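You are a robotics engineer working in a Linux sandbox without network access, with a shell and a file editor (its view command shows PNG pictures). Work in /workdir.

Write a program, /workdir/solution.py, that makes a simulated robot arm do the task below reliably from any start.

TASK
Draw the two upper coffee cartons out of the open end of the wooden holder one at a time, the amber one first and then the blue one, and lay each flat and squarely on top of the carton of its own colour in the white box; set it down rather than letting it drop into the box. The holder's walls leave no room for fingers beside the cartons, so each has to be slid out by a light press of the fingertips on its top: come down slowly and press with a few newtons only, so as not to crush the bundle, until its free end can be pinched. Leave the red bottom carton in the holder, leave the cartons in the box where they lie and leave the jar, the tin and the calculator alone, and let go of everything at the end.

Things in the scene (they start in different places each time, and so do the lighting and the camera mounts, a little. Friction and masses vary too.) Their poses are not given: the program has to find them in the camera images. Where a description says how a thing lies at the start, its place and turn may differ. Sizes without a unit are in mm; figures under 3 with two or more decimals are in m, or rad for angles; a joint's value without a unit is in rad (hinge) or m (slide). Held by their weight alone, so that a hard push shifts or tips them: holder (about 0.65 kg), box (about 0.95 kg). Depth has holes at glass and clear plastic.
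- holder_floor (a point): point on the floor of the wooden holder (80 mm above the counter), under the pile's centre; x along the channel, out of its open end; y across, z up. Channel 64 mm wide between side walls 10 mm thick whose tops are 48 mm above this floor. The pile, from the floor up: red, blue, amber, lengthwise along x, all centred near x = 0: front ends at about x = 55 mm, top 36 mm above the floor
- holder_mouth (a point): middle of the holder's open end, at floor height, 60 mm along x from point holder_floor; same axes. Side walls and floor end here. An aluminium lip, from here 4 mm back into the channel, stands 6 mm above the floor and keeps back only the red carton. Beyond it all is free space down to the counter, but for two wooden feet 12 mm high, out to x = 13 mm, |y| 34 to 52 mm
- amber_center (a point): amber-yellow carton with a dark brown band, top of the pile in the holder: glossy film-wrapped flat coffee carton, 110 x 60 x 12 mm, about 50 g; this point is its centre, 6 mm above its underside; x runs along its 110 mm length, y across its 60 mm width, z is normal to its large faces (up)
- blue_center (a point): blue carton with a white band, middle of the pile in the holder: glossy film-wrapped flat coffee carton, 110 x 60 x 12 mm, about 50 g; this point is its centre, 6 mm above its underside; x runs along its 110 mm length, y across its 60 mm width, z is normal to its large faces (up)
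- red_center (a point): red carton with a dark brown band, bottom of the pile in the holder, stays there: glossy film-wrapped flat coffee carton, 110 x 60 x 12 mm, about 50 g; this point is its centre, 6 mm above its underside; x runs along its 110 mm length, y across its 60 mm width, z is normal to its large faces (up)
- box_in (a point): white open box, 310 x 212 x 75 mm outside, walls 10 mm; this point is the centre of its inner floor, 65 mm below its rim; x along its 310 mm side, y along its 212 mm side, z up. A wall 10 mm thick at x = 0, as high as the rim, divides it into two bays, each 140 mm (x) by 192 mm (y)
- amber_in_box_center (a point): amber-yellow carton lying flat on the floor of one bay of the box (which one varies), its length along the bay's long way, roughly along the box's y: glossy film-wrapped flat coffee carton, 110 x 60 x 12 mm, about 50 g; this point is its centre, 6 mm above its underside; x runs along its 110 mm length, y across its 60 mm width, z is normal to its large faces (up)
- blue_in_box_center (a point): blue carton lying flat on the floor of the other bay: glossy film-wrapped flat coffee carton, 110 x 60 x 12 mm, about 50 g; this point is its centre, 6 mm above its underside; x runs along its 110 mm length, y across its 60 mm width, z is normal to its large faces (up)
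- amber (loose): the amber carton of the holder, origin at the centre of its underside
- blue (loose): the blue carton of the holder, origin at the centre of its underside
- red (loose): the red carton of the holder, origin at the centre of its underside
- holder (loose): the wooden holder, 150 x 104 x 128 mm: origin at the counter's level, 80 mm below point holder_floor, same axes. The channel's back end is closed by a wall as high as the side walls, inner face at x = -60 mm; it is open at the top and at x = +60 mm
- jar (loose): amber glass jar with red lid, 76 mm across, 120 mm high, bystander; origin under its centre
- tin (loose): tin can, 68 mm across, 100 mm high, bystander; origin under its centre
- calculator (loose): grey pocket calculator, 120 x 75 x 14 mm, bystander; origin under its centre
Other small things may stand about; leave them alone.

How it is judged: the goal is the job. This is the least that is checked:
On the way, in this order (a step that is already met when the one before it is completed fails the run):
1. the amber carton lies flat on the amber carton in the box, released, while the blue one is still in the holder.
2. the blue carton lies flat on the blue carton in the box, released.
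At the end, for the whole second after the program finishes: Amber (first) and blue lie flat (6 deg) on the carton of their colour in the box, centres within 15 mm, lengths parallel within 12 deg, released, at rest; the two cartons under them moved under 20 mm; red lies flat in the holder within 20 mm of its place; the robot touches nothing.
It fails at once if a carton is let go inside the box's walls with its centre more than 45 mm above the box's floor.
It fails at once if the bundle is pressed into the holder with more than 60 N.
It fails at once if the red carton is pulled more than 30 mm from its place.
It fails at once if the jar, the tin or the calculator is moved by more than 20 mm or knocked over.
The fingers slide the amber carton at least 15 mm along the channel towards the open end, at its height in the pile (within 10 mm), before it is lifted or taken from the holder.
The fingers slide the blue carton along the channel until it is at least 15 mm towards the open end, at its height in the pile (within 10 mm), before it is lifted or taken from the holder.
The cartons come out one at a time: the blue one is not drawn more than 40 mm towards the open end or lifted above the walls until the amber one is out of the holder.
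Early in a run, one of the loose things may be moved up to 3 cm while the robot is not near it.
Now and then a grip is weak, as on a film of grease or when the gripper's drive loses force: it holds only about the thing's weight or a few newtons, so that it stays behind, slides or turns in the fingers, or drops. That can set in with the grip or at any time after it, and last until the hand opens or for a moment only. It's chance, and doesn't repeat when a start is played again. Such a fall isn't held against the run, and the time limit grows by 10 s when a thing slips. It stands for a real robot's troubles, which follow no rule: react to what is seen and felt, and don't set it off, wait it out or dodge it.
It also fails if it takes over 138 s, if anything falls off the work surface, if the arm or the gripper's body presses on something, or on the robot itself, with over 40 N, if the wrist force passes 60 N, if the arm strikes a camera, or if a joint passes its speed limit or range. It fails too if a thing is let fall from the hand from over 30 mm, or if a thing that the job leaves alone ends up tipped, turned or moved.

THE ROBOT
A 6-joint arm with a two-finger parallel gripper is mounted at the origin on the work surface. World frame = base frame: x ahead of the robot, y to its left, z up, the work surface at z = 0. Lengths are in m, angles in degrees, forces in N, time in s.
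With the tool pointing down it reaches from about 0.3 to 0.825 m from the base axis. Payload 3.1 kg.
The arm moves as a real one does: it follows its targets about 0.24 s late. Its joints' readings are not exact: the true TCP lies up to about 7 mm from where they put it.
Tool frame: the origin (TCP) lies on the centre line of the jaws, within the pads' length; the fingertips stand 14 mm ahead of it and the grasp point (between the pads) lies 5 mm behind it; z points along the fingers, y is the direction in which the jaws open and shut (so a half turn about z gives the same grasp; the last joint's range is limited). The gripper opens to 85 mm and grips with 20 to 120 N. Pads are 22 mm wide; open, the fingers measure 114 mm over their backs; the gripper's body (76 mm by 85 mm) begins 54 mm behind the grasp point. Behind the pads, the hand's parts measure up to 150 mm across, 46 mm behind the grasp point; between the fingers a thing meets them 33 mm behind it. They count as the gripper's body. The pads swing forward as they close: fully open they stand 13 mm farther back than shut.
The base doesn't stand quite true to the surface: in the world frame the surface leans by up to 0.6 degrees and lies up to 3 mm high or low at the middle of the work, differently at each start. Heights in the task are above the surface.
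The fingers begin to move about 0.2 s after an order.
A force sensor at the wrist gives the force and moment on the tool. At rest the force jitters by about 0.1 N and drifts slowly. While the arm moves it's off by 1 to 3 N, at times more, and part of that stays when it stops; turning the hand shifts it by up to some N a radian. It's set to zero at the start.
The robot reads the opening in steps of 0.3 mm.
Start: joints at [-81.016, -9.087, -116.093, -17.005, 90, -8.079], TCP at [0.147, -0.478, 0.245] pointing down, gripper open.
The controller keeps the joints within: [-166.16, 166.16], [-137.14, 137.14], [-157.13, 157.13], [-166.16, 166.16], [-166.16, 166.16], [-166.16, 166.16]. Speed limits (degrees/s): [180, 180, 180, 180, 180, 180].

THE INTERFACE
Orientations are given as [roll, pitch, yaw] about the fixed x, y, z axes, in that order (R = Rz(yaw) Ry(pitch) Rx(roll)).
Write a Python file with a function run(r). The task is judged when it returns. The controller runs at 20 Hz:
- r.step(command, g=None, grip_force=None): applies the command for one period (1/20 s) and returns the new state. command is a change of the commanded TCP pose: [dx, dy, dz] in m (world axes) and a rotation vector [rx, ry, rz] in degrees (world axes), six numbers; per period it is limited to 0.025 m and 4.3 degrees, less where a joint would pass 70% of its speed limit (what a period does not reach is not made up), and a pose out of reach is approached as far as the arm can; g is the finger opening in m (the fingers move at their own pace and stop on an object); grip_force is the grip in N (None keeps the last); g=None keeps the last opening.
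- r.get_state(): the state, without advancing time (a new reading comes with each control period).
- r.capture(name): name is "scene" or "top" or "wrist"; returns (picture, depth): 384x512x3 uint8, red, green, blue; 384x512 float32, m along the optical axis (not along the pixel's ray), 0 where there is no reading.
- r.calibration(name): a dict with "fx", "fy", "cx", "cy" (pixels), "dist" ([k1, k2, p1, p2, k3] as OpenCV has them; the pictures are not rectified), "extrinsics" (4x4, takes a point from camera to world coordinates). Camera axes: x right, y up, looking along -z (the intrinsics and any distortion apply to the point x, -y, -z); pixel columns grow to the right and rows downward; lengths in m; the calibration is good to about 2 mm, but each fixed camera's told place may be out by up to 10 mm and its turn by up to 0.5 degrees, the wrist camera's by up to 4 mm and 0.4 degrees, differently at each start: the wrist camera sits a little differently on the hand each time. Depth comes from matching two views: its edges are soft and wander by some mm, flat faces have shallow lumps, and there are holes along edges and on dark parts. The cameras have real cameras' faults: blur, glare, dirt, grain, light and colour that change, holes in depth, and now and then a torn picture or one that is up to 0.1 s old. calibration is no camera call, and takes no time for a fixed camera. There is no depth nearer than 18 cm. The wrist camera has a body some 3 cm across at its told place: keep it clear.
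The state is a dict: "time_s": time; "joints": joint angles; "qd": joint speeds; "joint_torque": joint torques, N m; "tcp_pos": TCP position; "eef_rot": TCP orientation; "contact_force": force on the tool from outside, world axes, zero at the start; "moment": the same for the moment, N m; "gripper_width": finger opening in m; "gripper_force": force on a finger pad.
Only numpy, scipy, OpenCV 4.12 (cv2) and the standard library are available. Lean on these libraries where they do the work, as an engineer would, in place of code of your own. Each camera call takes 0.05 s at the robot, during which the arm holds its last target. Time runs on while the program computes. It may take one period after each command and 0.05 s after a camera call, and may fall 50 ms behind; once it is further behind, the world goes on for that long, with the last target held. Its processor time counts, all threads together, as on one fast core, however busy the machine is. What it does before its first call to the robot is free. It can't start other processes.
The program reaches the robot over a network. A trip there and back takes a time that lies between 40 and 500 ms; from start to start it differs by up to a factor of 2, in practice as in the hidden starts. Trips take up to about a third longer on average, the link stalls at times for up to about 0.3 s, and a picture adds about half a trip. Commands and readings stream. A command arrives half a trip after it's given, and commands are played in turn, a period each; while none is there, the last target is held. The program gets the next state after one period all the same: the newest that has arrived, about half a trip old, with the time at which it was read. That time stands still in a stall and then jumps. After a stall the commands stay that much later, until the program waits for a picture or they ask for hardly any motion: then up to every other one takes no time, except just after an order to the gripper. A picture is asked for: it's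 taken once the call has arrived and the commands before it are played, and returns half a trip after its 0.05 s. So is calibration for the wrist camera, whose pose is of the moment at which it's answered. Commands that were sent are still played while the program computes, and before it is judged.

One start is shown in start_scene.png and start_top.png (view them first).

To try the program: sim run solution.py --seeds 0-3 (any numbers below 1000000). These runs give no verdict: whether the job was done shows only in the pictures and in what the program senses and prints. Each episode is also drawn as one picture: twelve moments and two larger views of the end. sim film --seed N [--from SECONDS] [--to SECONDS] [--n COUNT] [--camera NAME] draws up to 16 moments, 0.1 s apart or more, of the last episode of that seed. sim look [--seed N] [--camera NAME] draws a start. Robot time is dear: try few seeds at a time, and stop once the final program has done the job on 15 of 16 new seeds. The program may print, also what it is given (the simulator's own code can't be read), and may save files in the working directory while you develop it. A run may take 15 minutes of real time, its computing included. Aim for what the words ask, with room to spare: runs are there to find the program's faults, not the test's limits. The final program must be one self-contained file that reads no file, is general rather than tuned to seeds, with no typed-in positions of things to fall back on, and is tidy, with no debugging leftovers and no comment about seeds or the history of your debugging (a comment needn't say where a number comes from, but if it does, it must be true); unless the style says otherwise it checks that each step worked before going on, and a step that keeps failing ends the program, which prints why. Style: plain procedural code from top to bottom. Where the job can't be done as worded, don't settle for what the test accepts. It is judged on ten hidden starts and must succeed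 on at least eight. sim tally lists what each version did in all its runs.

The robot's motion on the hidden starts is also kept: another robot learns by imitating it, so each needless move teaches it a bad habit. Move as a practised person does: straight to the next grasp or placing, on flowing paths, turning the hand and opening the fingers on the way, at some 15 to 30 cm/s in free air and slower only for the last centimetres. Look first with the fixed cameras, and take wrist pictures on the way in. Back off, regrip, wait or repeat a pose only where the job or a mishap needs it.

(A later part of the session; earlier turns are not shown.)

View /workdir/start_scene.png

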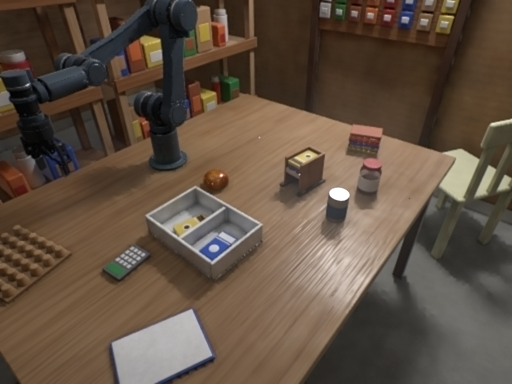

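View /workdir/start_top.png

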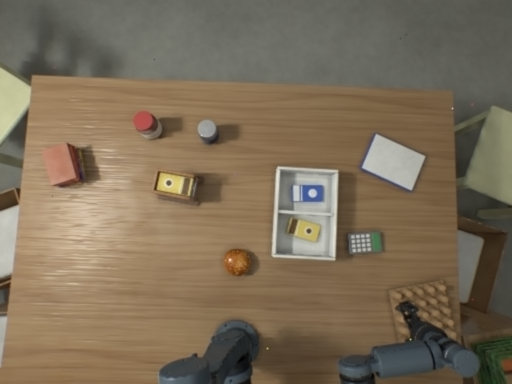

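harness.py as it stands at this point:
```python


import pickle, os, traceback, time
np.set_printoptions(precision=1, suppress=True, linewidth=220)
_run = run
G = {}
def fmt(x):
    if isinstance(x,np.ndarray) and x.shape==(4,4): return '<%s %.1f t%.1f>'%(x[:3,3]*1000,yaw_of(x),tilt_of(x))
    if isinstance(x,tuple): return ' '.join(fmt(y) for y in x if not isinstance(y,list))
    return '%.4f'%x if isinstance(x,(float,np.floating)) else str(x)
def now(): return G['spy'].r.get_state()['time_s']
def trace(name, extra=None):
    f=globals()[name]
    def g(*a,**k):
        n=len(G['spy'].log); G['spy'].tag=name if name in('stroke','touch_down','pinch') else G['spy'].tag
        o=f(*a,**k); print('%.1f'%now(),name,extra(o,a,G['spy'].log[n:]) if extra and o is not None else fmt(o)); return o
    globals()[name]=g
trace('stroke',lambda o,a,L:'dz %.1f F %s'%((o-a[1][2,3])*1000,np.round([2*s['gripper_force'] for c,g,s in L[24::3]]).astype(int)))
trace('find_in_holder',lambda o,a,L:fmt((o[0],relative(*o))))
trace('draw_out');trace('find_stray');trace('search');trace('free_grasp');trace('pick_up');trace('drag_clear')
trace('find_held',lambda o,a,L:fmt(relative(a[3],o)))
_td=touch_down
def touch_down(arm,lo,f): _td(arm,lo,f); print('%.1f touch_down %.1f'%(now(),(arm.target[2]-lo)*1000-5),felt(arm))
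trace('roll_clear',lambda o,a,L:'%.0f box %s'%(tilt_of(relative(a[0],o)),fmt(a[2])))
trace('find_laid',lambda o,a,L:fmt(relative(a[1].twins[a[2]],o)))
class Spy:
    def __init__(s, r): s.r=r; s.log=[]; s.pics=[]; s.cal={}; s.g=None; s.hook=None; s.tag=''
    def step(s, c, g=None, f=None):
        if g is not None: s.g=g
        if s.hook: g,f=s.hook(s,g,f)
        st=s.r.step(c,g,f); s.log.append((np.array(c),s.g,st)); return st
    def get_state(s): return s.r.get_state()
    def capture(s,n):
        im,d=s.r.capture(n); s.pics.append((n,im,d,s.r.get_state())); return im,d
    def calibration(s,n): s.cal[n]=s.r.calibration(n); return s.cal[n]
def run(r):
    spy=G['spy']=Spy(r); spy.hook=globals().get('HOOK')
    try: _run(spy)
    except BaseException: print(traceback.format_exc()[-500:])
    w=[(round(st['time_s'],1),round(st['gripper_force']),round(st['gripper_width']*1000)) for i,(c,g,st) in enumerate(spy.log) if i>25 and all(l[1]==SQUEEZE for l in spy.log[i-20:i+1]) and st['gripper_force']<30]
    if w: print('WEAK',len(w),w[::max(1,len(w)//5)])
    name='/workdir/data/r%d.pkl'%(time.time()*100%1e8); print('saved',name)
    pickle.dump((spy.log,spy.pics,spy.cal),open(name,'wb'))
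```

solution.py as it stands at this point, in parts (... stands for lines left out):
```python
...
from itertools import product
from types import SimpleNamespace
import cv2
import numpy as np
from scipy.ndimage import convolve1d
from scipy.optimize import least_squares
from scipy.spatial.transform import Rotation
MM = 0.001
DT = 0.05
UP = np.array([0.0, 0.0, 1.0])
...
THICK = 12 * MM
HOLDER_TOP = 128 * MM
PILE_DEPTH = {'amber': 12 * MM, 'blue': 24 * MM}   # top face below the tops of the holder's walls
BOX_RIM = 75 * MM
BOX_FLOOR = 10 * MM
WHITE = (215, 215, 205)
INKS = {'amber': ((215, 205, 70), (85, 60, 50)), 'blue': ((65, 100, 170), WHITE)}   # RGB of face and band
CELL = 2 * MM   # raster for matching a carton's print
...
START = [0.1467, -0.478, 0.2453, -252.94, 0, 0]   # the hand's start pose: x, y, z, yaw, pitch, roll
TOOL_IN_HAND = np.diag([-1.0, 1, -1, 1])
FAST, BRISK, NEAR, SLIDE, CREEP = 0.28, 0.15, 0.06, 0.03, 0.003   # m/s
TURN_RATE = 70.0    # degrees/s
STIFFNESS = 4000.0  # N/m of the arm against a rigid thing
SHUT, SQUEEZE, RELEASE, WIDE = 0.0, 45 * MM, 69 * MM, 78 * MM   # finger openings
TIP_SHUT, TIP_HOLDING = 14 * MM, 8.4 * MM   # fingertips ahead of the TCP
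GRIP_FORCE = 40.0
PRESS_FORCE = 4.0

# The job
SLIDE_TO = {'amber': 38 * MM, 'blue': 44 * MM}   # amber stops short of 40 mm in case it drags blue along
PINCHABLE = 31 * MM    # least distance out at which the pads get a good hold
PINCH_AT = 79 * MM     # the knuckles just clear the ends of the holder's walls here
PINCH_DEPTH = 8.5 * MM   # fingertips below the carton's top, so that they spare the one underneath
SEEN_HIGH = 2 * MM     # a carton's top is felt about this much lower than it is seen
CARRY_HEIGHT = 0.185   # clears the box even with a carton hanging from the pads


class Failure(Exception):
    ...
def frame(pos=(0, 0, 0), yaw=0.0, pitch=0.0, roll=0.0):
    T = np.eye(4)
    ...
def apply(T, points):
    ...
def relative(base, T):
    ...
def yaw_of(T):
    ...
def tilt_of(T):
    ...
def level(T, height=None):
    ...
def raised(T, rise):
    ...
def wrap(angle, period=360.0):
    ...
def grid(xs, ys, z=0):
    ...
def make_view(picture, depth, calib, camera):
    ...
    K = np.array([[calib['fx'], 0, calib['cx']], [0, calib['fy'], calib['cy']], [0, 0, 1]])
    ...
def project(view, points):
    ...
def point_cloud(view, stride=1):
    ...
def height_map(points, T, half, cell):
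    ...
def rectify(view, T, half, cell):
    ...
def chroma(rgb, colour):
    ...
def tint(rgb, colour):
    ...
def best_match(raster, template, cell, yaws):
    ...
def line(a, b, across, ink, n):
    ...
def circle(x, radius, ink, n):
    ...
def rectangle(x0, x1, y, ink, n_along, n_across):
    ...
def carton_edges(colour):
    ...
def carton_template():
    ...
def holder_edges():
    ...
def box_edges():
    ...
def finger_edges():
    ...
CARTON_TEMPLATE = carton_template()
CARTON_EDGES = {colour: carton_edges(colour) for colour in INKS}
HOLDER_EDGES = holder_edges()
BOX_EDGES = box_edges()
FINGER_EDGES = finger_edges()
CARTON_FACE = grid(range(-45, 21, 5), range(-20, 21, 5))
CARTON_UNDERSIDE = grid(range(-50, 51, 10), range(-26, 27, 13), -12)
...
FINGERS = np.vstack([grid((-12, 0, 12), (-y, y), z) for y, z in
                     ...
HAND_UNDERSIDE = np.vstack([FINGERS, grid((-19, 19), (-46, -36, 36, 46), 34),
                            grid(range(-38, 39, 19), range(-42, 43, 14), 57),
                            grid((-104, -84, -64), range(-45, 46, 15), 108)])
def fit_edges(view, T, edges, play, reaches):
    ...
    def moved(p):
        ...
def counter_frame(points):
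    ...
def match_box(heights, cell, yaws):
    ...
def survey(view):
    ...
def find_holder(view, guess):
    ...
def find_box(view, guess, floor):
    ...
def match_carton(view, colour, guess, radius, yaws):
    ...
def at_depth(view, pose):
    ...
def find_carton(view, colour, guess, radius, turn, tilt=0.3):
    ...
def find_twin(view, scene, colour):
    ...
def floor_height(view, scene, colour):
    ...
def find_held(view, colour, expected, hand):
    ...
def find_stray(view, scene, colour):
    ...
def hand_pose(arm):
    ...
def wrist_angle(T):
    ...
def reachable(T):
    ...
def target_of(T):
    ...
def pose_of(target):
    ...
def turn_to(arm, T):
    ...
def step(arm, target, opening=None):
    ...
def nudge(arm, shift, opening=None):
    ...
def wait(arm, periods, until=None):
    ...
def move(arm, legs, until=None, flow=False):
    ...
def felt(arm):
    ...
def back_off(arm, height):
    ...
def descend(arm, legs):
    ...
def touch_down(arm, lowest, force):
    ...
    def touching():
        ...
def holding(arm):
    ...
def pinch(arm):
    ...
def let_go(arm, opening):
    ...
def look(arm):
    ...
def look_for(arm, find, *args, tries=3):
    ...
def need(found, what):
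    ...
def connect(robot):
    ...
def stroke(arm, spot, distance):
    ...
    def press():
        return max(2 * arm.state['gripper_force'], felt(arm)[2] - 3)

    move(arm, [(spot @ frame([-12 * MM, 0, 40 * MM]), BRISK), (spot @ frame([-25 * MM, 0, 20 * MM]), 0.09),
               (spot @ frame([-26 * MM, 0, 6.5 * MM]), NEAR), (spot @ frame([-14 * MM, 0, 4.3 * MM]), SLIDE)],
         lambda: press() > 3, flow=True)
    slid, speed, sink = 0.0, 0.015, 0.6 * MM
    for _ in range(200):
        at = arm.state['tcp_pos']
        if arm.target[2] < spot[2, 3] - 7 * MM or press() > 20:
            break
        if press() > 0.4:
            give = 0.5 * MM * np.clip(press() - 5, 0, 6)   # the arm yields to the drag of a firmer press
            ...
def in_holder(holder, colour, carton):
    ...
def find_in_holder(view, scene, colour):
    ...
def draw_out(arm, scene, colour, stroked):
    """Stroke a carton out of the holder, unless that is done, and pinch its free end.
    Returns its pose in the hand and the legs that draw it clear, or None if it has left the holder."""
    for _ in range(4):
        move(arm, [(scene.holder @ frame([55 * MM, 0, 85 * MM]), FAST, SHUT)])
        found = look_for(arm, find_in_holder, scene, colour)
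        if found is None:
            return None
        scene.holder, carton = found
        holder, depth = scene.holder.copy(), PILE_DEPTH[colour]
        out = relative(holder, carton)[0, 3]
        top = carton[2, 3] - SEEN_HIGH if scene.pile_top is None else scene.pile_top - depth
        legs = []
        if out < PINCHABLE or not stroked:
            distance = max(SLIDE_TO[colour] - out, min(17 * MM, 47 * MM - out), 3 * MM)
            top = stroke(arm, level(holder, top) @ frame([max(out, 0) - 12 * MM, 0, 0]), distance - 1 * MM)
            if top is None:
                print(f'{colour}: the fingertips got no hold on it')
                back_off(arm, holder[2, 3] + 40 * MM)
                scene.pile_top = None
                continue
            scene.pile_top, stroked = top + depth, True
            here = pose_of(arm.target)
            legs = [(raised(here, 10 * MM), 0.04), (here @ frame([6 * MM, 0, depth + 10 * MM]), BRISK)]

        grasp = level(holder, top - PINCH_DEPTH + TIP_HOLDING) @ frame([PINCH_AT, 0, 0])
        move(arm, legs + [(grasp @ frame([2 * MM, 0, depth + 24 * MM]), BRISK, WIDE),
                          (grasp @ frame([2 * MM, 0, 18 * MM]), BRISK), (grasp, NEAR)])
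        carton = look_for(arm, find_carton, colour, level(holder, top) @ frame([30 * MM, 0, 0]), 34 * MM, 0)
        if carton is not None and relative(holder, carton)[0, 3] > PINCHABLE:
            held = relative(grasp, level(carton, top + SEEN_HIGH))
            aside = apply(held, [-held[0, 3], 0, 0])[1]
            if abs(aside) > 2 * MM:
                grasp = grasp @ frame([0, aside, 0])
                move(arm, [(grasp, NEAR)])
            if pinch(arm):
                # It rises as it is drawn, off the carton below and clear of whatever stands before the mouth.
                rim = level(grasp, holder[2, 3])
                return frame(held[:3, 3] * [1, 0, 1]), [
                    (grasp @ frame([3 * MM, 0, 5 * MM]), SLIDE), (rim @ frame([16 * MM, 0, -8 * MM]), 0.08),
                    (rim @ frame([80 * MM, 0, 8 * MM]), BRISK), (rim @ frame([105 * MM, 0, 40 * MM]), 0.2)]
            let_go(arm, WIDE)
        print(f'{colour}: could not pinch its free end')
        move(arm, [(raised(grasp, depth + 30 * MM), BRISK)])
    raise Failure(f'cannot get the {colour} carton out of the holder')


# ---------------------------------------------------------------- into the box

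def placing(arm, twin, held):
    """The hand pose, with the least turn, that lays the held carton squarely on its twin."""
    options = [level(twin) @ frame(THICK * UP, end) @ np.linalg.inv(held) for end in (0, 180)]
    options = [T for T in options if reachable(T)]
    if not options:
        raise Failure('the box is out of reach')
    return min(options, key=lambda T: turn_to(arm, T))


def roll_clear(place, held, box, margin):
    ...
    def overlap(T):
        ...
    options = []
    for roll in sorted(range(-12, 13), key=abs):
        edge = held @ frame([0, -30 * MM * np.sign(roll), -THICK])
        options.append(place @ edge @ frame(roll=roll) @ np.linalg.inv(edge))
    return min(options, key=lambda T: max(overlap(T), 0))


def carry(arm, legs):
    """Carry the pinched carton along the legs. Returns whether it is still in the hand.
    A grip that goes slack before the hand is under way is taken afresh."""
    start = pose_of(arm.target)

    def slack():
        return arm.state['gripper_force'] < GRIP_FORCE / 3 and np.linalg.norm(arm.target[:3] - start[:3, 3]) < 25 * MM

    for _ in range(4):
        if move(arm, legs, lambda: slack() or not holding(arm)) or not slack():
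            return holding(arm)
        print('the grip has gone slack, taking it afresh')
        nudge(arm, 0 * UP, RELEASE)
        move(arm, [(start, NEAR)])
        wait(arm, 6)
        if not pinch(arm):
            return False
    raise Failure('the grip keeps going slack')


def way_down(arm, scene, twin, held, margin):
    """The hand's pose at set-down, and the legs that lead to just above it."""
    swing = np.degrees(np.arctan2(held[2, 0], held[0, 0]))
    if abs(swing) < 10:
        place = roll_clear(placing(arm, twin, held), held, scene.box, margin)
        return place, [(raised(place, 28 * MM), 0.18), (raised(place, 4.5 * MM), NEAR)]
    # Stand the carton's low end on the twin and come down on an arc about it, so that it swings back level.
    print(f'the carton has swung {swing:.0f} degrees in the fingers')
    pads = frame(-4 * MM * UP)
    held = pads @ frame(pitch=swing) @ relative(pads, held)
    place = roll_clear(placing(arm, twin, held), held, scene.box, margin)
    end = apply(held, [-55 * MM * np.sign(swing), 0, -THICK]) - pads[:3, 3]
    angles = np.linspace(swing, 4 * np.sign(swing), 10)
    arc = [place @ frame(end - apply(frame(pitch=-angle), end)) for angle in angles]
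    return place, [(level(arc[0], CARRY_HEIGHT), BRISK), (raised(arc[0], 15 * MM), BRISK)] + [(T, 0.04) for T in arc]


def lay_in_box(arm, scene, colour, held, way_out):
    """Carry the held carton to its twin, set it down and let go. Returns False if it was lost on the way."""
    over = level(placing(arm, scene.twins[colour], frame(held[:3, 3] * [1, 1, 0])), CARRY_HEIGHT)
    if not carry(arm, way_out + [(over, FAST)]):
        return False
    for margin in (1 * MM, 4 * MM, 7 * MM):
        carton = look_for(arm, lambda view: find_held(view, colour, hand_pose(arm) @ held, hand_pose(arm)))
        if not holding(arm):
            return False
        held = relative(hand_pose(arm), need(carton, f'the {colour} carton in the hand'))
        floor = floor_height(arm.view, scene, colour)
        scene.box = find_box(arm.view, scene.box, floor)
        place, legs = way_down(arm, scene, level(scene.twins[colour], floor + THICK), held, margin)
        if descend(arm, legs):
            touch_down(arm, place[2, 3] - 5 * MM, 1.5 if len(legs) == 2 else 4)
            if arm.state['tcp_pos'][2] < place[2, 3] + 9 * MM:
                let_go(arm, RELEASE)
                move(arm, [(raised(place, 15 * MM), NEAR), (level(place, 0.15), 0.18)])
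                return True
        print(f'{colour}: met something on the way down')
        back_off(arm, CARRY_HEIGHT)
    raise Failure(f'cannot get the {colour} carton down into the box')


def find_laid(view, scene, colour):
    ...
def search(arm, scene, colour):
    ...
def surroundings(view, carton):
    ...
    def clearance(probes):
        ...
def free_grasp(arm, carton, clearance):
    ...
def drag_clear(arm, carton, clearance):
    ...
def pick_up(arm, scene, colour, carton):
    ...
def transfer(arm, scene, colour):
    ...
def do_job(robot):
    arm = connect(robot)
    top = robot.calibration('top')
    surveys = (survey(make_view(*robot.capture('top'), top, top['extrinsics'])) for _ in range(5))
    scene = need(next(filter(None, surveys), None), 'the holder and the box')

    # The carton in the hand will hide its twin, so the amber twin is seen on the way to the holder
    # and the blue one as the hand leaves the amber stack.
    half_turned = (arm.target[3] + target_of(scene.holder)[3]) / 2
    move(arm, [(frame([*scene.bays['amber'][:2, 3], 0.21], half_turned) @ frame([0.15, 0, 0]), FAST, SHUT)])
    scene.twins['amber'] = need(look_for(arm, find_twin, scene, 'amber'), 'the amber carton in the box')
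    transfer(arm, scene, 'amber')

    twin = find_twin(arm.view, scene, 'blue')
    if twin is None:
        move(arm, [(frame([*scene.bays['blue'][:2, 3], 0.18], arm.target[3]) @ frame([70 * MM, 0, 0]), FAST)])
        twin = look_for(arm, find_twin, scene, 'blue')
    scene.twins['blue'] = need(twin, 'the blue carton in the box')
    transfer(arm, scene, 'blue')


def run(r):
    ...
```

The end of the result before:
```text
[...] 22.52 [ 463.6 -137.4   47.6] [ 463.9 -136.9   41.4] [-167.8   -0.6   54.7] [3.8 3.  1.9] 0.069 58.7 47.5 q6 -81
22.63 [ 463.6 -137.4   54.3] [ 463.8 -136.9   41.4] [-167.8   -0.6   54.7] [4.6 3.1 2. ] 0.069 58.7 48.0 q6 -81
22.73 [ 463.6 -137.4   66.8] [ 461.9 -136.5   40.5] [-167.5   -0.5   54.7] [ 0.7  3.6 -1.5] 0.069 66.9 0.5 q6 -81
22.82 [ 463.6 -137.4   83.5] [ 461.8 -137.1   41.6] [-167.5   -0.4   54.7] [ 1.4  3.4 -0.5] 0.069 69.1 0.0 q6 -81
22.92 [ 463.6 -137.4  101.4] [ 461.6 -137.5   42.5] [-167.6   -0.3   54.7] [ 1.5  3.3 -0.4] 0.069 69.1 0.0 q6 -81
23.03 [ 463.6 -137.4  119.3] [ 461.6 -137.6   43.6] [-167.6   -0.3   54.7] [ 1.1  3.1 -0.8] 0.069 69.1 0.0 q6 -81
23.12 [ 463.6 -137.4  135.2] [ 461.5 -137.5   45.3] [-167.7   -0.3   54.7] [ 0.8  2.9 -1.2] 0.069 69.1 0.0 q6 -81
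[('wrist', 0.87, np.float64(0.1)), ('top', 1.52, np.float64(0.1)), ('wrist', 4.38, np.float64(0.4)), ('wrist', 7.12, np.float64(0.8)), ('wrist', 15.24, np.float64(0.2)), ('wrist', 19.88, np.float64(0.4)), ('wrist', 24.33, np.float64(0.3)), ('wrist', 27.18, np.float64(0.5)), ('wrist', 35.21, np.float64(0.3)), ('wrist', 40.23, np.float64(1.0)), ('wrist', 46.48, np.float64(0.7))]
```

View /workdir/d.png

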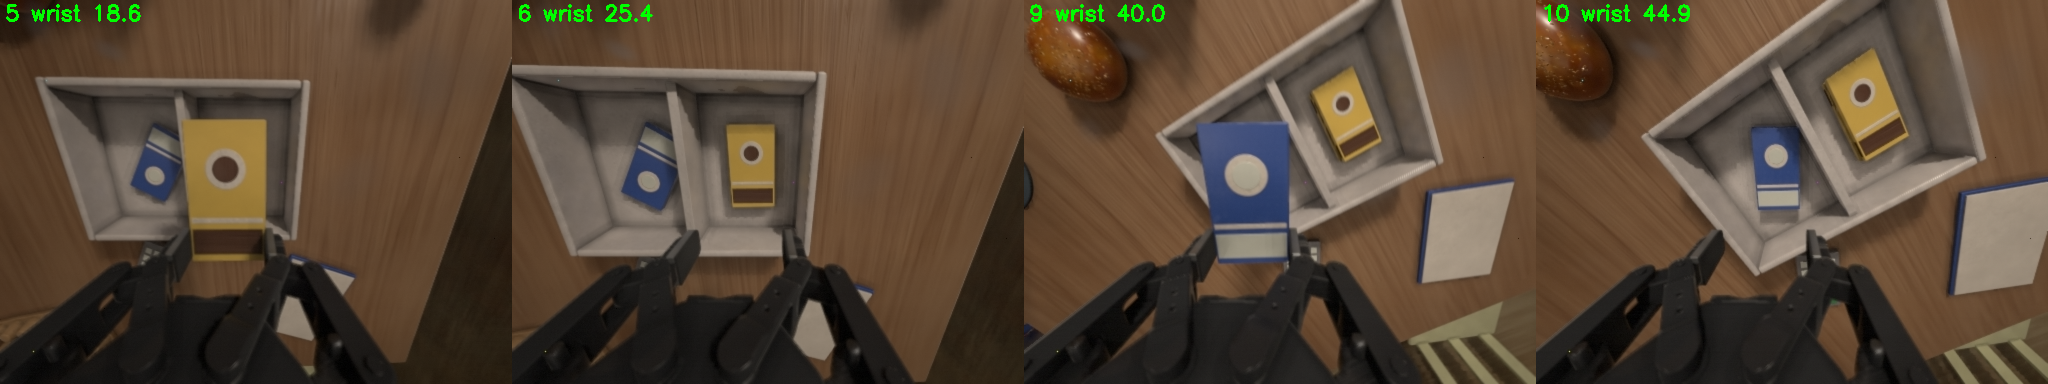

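```bash
cd /workdir; cat > rp.py <<'E'
from solution import *
import pickle,glob,sys
np.set_printoptions(precision=1,suppress=True,linewidth=200)
def tool(s): return frame(s['tcp_pos'],*s['eef_rot'][::-1])
def fmt(x): return None if x is None else '<%s %.1f t%.1f>'%(x[:3,3]*1000,yaw_of(x),tilt_of(x))
def load(f):
    log,pics,cal=pickle.load(open(f,'rb'))
    n,im,d,s=[p for p in pics if p[0]=='top'][-1 if len(pics)<8 else 0];S=survey(make_view(im,d,cal['top'],cal['top']['extrinsics']))
    X=np.linalg.inv(tool(pics[0][3]))@cal['wrist']['extrinsics']
    T,sh=fit_edges(make_view(*pics[0][1:3],cal['wrist'],X),np.eye(4),FINGER_EDGES,(3,3,3,.01,.01,.1),(7,4,2));X=relative(T,X)
    V=[make_view(im,d,cal['wrist'],tool(s)@X) for n,im,d,s in pics]
    return S,V,pics,log
def big(v,k=2): return cv2.resize(v.rgb[...,::-1].astype('u1'),None,fx=k,fy=k,interpolation=cv2.INTER_CUBIC)
def draw(v,T,pts,im,k=2,c=(0,255,0)):
    for u in project(v,apply(T,pts[:,:3])): cv2.circle(im,tuple(((u+.5)*k).astype(int)),2,c,-1)
E
cat > t7.py <<'E'
from rp import *
S,V,pics,log=load('data/r21908740.pkl')
S.twins['amber']=A=find_twin(V[2],S,'amber');print(fmt(S.box),fmt(A))
L=[]
for i in (2,5):
    B=find_box(V[i],S.box,floor_height(V[i],S,'amber'));print(fmt(B),fmt(relative(B,A)));b=big(V[i]);draw(V[i],raised(B,.075),BOX_EDGES,b);draw(V[i],A,CARTON_EDGES['amber'],b,c=(0,0,255));L.append(b)
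cv2.imwrite('d.png',np.hstack(L))
E
python3 t7.py
```

View /workdir/d.png

```text
<[ 566.5 -132.7    5.1] -6.0 t0.0> <[ 484.4 -105.4   21.1] 54.0 t0.1>
<[ 575.3 -119.4   -0.7] -5.7 t0.0> <[-91.9   4.8  21.9] 59.7 t0.1>
<[ 574.9 -120.8    0.9] -5.9 t0.0> <[-91.7   6.   20.2] 59.9 t0.1>
```

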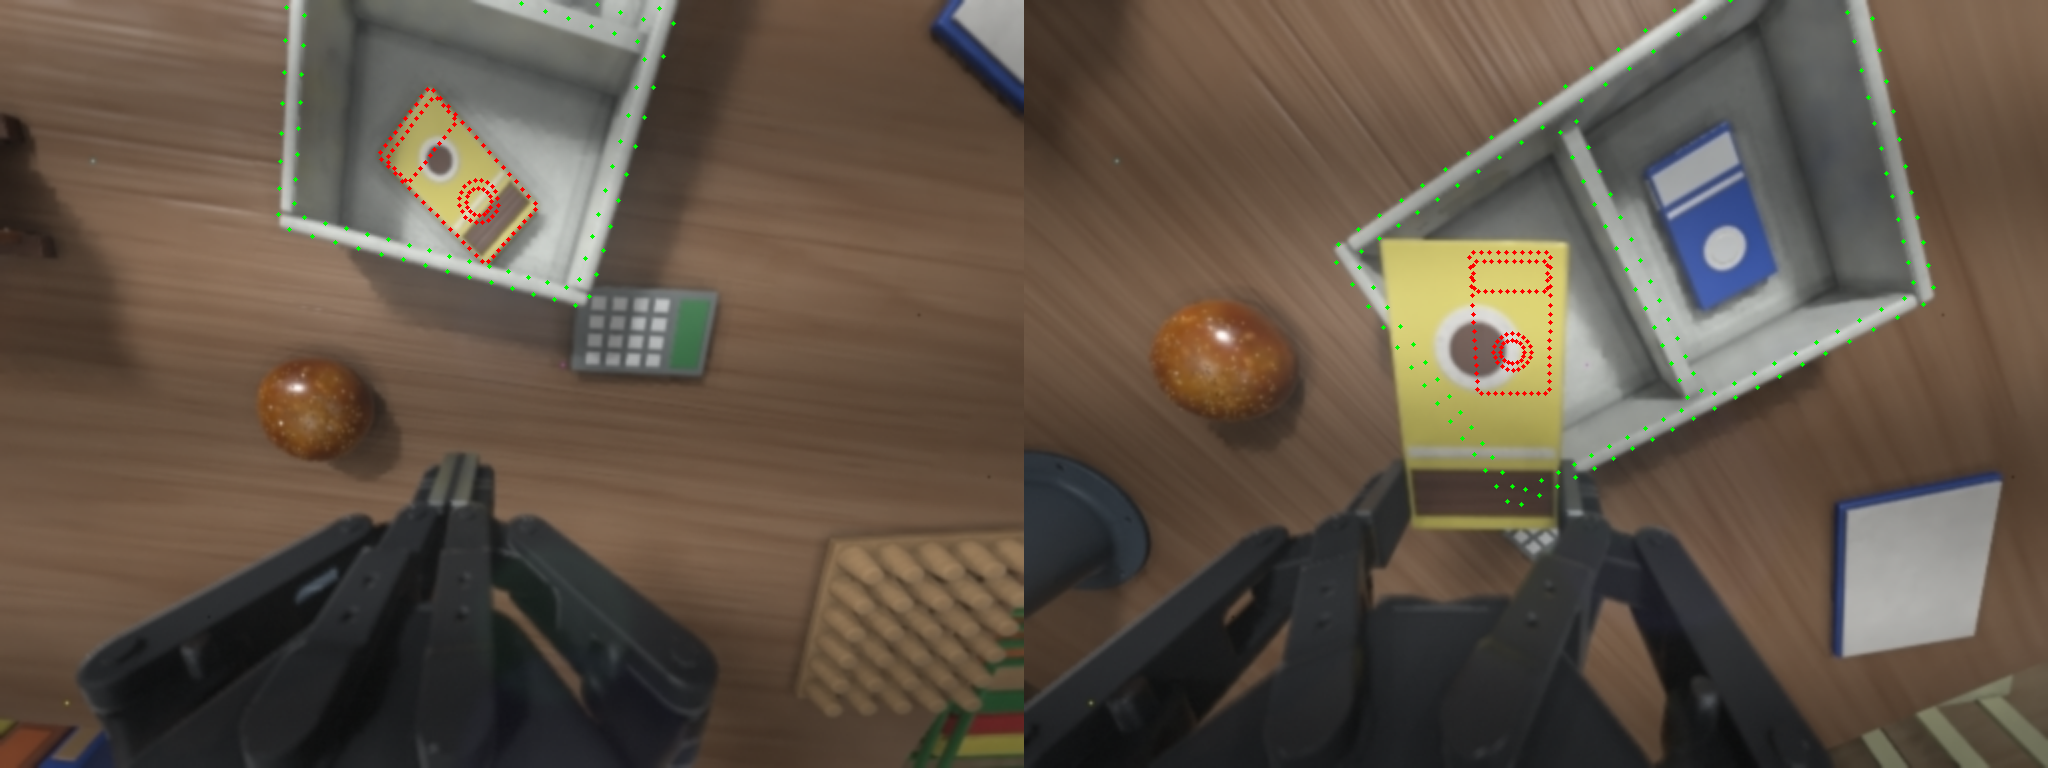

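```bash
cd /workdir; cat > ed.py <<'E'
s=open('solution.py').read()
def rep(a,b):
    global s
    assert s.count(a)==1,(s.count(a),a)
    s=s.replace(a,b)
def between(a,b,new):
    global s
    i=s.index(a);j=s.index(b,i);s=s[:i]+new+s[j:]
def save(): open('solution.py','w').write(s)
E
python3 - <<'E'
exec(open('ed.py').read())
between("def placing(","def carry(",'''def placing(arm, box, twin, held, margin=1 * MM):
    """The hand pose that lays the held carton squarely on its twin.

    The bay is barely wider than the knuckles. Where one would meet a wall, the hand rolls a little
    about the carton's lower edge, or, if that costs less, turns to the twin's other end."""
    bay = box @ frame([75 * MM * np.sign(relative(box, twin)[0, 3]), 0, 0])
    options = []
    for end, roll in product((0, 180), range(-12, 13)):
        edge = frame([0, -30 * MM * np.sign(roll), -THICK])
        carton = level(twin) @ frame(THICK * UP, end) @ edge @ frame(roll=roll) @ np.linalg.inv(edge)
        hand = carton @ np.linalg.inv(held)
        x, _, z = apply(relative(bay, hand), FINGERS).T
        overlap = max(np.max(np.minimum(abs(x) - 70 * MM, BOX_RIM - z)) + margin, 0)
        if reachable(hand):
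            options.append((3 * overlap / MM + abs(roll) + turn_to(arm, hand) / 20, len(options), hand))
    if not options:
        raise Failure('the box is out of reach')
    return min(options)[2]


''')
rep("""        place = roll_clear(placing(arm, twin, held), held, scene.box, margin)
        return place, [(raised(place, 28 * MM), 0.18), (raised(place, 4.5 * MM), NEAR)]""","""        place = placing(arm, scene.box, twin, held, margin)
        return place, 1.5, [(raised(place, 60 * MM), 0.2), (raised(place, 28 * MM), BRISK), (raised(place, 5.5 * MM), NEAR)]""")
rep("roll_clear(placing(arm, twin, held), held, scene.box, margin)","placing(arm, scene.box, twin, held, margin)")
rep("return place, [(level(arc[0]","return place, 4, [(level(arc[0]")
rep("The hand's pose at set-down, and the legs","The hand's pose at set-down, the force that tells it is reached, and the legs")
rep("place, legs = way_down","place, force, legs = way_down")
rep("1.5 if len(legs) == 2 else 4","force")
rep("placing(arm, scene.twins[colour], frame(","placing(arm, scene.box, scene.twins[colour], frame(")
rep("""'the amber carton in the box')
""","""'the amber carton in the box')
    scene.box = find_box(arm.view, scene.box, scene.twins['amber'][2, 3] - THICK)
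""")
rep("PINCHABLE = 31","PINCHABLE = 27")
rep("if out < PINCHABLE or not stroked","if out < PINCHABLE + 7 * MM or not stroked")
rep("give = 0.5 * MM * np.clip(press() - 5, 0, 6)","give = MM * np.clip(press() - 5, 0, 4)")
save()
h=open('harness.py').read()
h=h.replace("trace('roll_clear',lambda o,a,L:'%.0f box %s'%(tilt_of(relative(a[0],o)),fmt(a[2])))","trace('way_down',lambda o,a,L:fmt(o[0]))")
open('harness.py','w').write(h)
E
cat > hook.py <<'E'

import random
HK=dict(p0=None,n=0,done=0,dist=random.uniform(*RANGE),mode=MODE)
def HOOK(s,g,f):
    if not s.log or HK['done']>=TIMES: return g,f
    st=s.log[-1][2]
    if s.g!=SQUEEZE: HK['p0']=None; HK['n']=0; return g,f
    if HK['p0'] is None: HK['p0']=st['tcp_pos']
    if HK['n']==0 and np.linalg.norm(st['tcp_pos']-HK['p0'])>HK['dist']:
        HK['n']=1; HK['len']=random.randint(*LEN); print('%.1f HOOK %.2f %d'%(st['time_s'],HK['dist'],HK['len'])); return WIDTH,20
    if HK['n']:
        HK['n']+=1
        if HK['n']>HK['len']: HK['done']+=1; HK['p0']=np.array([9,9,9.]);HK['dist']=99; return SQUEEZE,40
    return g,f
E
(cat solution.py; echo "MODE='drop';RANGE=(0.0,0.2);TIMES=1;LEN=(5,6);WIDTH=0.066"; cat hook.py harness.py) > dev.py; sim run dev.py --seeds 16,50-54 | grep -v -E "drawn|printed|stroke|find_in_h"
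```

```text
seed 16: ran (63.78 s, 0.41 s of it while the program computed)
  peaks (forces smoothed over 0.04 s; joint_speed as a share of its limit): {'wrist_N': 9.81, 'joint_speed': 0.42}
    17.1 draw_out <[-39.1  -0.    2.1] 0.0 t0.0>
    20.1 HOOK 0.19 5
    amber: not on its twin, looking for it
    22.5 find_stray <[499.6 -92.2  37.4] 158.9 t2.2>
    24.0 search <[499.4 -92.3  34.8] 158.8 t1.8>
    24.0 find_laid None
    24.1 free_grasp <[488.1 -88.   33. ] 158.8 t1.8>
    28.3 pick_up <[-12.    0.    2.1] 0.0 t0.0>
    32.4 find_held <[-13.    0.3   2.5] 0.2 t1.3>
    32.4 way_down <[492.3 -95.4  33.3] 53.6 t2.7>
    36.2 touch_down 1.1 [-0.3  0.7  2.1]
    38.7 find_laid <[ 0.2 -1.2 18.1] 0.2 t0.7>
    52.3 draw_out <[-34.5  -0.    2.1] 0.0 t0.0>
    56.0 find_held <[-33.2   0.8   1.6] -0.7 t0.7>
    56.0 way_down <[ 640.8 -163.2   33.8] -96.3 t2.4>
    59.8 touch_down 1.0 [-0.2  0.4  2.1]
    62.2 find_laid <[-0.4 -1.2 11.4] -0.0 t1.7>
    done: both cartons lie on their twins
    WEAK 5 [(20.9, 0, 66), (20.9, 0, 66), (20.9, 0, 66), (21.0, 0, 66), (21.0, 0, 66)]
    saved /workdir/data/r21951408.pkl
seed 50: ran (58.78 s, 0.92 s of it while the program computed)
  peaks (forces smoothed over 0.04 s; joint_speed as a share of its limit): {'wrist_N': 13.16, 'joint_speed': 0.27}
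    16.2 draw_out <[-42.4  -0.    2.1] 0.0 t0.0>
    17.7 HOOK 0.06 5
    19.4 find_held None
    20.5 find_held None
    21.6 find_held None
    amber: not on its twin, looking for it
    23.2 find_stray <[546.4   2.9  79.8] -70.6 t5.0>
    24.8 search <[549.    3.4  77.6] -70.4 t5.5>
    24.8 find_laid None
    24.9 free_grasp <[553.   -7.6  74.4] -70.4 t5.5>
    28.1 pick_up <[-12.    0.    2.1] -0.0 t0.0>
    30.8 find_held <[-13.    0.3   3.5] 0.3 t2.2>
    30.8 way_down <[472.3 -52.9  24.5] -90.3 t0.8>
    33.4 touch_down 4.9 [-0.8  0.4  3.2]
    35.8 find_laid <[-0.6 -1.3 18.9] 0.1 t0.4>
    47.2 draw_out <[-37.1  -0.    2.1] 0.0 t0.0>
    50.1 find_held <[-34.7   0.4   1.1] -0.1 t0.5>
    50.1 way_down <[622.6 -71.9  29.8] -88.4 t0.5>
    54.6 touch_down -1.0 [-0.5  0.4  2.6]
    57.2 find_laid <[-0.8 -0.6 11.3] 0.3 t1.3>
    done: both cartons lie on their twins
    WEAK 20 [(18.4, 0, 64), (18.6, 0, 66), (19.6, 0, 45), (20.6, 0, 45), (21.6, 0, 45)]
    saved /workdir/data/r21951647.pkl
seed 51: ran (51.58 s, 0.17 s of it while the program computed)
  peaks (forces smoothed over 0.04 s; joint_speed as a share of its limit): {'wrist_N': 7.47, 'joint_speed': 0.34}
    13.9 draw_out <[-39.9   0.    2.1] 0.0 t0.0>
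    15.5 HOOK 0.08 5
    amber: not on its twin, looking for it
    17.5 find_stray <[ 517.5 -140.3   84.5] -105.3 t5.8>
    19.0 search <[ 514.7 -139.    80.2] -105.3 t5.6>
    19.0 find_laid None
    19.0 free_grasp <[ 511.6 -150.3   76.9] -105.3 t5.6>
    22.0 pick_up <[-12.    0.    2.1] -0.0 t0.0>
    24.5 find_held <[-11.9   0.3   3.1] -0.0 t0.5>
    24.5 way_down <[ 600.2 -212.2   28.7] -90.6 t0.5>
    28.2 touch_down 1.2 [-0.5 -0.   2.5]
    30.5 find_laid <[ 0.3 -0.4 15.9] -0.2 t0.5>
    41.1 draw_out <[-37.7   0.    2.1] 0.0 t0.0>
    43.9 find_held <[-36.9   0.8   1.6] -0.9 t0.3>
    43.9 way_down <[ 451.8 -238.4   32.9] -88.9 t4.1>
    47.8 touch_down 0.2 [-0.7  0.3  2.1]
    50.1 find_laid <[-0.5 -0.6 11.7] -0.1 t0.5>
    done: both cartons lie on their twins
    WEAK 6 [(16.0, 0, 64), (16.1, 0, 66), (16.1, 0, 66), (16.2, 0, 66), (16.2, 0, 66), (16.3, 0, 61)]
    saved /workdir/data/r21949860.pkl
seed 52: ran (60.77 s, 0.33 s of it while the program computed)
  peaks (forces smoothed over 0.04 s; joint_speed as a share of its limit): {'wrist_N': 13.37, 'joint_speed': 0.32}
    17.2 draw_out <[-40.6  -0.    2.1] 0.0 t0.0>
    18.5 HOOK 0.02 6
    amber: not on its twin, looking for it
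    20.8 find_stray <[522.7 125.1  11.3] -118.3 t0.4>
    22.7 search <[523.6 124.2   9.4] -118.6 t1.2>
    22.7 find_laid None
    22.7 free_grasp <[517.9 113.6   7.5] -118.6 t1.2>
    26.4 pick_up <[-12.   -0.    2.1] 0.0 t0.0>
    30.2 find_held <[-12.    0.2   3. ] 0.2 t0.6>
    30.2 way_down <[ 449.6 -141.9   27.8] -98.8 t0.6>
    33.6 touch_down 2.2 [-0.2  0.7  2.5]
    36.1 find_laid None
    37.1 find_laid <[-1.  -1.1 21.3] 0.1 t0.9>
    48.8 draw_out <[-37.5  -0.    2.1] 0.0 t0.0>
    52.5 find_held <[-36.6  -0.2   1.3] 0.7 t0.8>
    52.5 way_down <[ 586.9 -218.8   30.8] -104.7 t2.2>
    56.7 touch_down -0.1 [-0.5  0.2  2. ]
    59.2 find_laid <[-0.5 -0.9 13.7] 0.2 t1.2>
    done: both cartons lie on their twins
    WEAK 6 [(19.2, 2, 60), (19.2, 0, 66), (19.3, 0, 66), (19.3, 0, 66), (19.4, 0, 66), (19.4, 0, 66)]
    saved /workdir/data/r21951480.pkl
seed 53: ran (58.63 s, 0.25 s of it while the program computed)
  peaks (forces smoothed over 0.04 s; joint_speed as a share of its limit): {'wrist_N': 11.12, 'joint_speed': 0.21}
    15.5 draw_out <[-37.8  -0.    2.1] 0.0 t0.0>
    16.9 HOOK 0.04 5
    amber: not on its twin, looking for it
    19.2 find_stray <[626.2 103.8  12.4] -56.8 t0.7>
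    20.9 search <[624.9 103.    9.5] -57.0 t0.1>
    20.9 find_laid None
    20.9 free_grasp <[631.5  93.    7.4] -57.0 t0.1>
    24.6 pick_up <[-12.   -0.    2.1] -0.0 t0.0>
    28.1 find_held <[-12.1   0.3   3. ] -0.3 t0.2>
    28.1 way_down <[ 698.8 -113.3   30.5] -78.9 t0.9>
    32.4 touch_down -0.4 [-0.1  0.   2.2]
    34.9 find_laid <[-0.9 -0.2 15.7] 0.0 t0.6>
    46.8 draw_out <[-33.3  -0.    2.1] 0.0 t0.0>
    50.4 find_held <[-32.1   0.2   2.1] -0.0 t1.0>
    50.4 way_down <[ 553.9 -171.3   32.5] -77.9 t2.3>
    54.6 touch_down -0.2 [-0.8  0.6  2.5]
    57.1 find_laid <[-0.4 -0.9 10. ] 0.1 t2.2>
    done: both cartons lie on their twins
    WEAK 6 [(17.6, 0, 64), (17.6, 0, 66), (17.6, 0, 66), (17.7, 0, 66), (17.8, 0, 66), (17.8, 0, 63)]
    saved /workdir/data/r21960680.pkl
seed 54: ran (82.71 s, 1.1 s of it while the program computed)
  peaks (forces smoothed over 0.04 s; joint_speed as a share of its limit): {'wrist_N': 15.64, 'joint_speed': 0.3}
    14.3 draw_out <[-40.9   0.    2.1] 0.0 t0.0>
    16.2 HOOK 0.13 5
    17.8 find_held None
    18.8 find_held None
    19.8 find_held None
    amber: not on its twin, looking for it
    21.4 find_stray <[ 605.9 -177.6   29.4] -85.3 t19.7>
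    22.9 search <[ 604.5 -178.4   27.4] -85.1 t19.8>
    22.9 find_laid None
    23.0 free_grasp None
    amber: no room for the fingers, dragging it clear
    28.8 touch_down 8.1 [-1.2  0.2  2.8]
    30.0 drag_clear None
    30.0 pick_up None
    amber: not on its twin, looking for it
    32.5 find_stray <[ 612.7 -196.5   27.5] -80.8 t17.0>
    34.1 search <[ 614.  -195.    26.2] -81.0 t18.1>
    34.1 find_laid None
    34.2 free_grasp None
    amber: no room for the fingers, dragging it clear
    40.0 touch_down 7.7 [-1.   0.3  2.5]
    41.3 drag_clear None
    41.3 pick_up None
    amber: not on its twin, looking for it
    43.8 find_stray <[ 661.9 -191.5   13.7] -86.9 t2.9>
    45.6 search <[ 607.9 -180.3   23.9] -84.9 t14.2>
    45.6 find_laid None
    45.7 free_grasp None
    amber: no room for the fingers, dragging it clear
    51.0 touch_down 8.3 [-0.4  0.2  3.2]
    52.2 drag_clear None
    52.2 pick_up None
    amber: not on its twin, looking for it
    54.7 find_stray <[ 607.9 -197.2   24.5] 94.8 t14.3>
    56.4 search <[ 668.2 -199.4   14.8] 96.4 t0.8>
    56.4 find_laid None
    56.4 free_grasp None
    amber: no room for the fingers, dragging it clear
    60.3 touch_down 8.8 [-0.5  0.4  3.2]
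    61.3 drag_clear None
    61.3 pick_up None
    amber: not on its twin, looking for it
    63.9 find_stray <[ 672.4 -199.2   16.1] -83.9 t0.9>
    65.5 search <[ 613.3 -194.6   17.2] -84.8 t1.8>
    65.5 find_laid None
    65.6 free_grasp None
    amber: no room for the fingers, dragging it clear
    70.3 touch_down 6.9 [-0.8  0.6  3.1]
    71.2 drag_clear None
    71.2 pick_up None
    amber: not on its twin, looking for it
    73.9 find_stray <[ 674.  -199.5   15.7] -85.9 t4.6>
    75.6 search <[ 613.  -206.    16.2] -84.7 t3.1>
    75.6 find_laid None
    75.6 free_grasp None
    amber: no room for the fingers, dragging it clear
    80.0 touch_down 7.8 [-0.6  0.2  2.5]
    81.0 drag_clear None
    81.0 pick_up None
    stopped: cannot get the amber carton on to its twin
    WEAK 17 [(16.9, 0, 62), (17.8, 0, 45), (18.0, 0, 45), (18.9, 0, 45), (19.0, 0, 45), (20.0, 0, 45)]
    saved /workdir/data/r21966895.pkl
6 run
```

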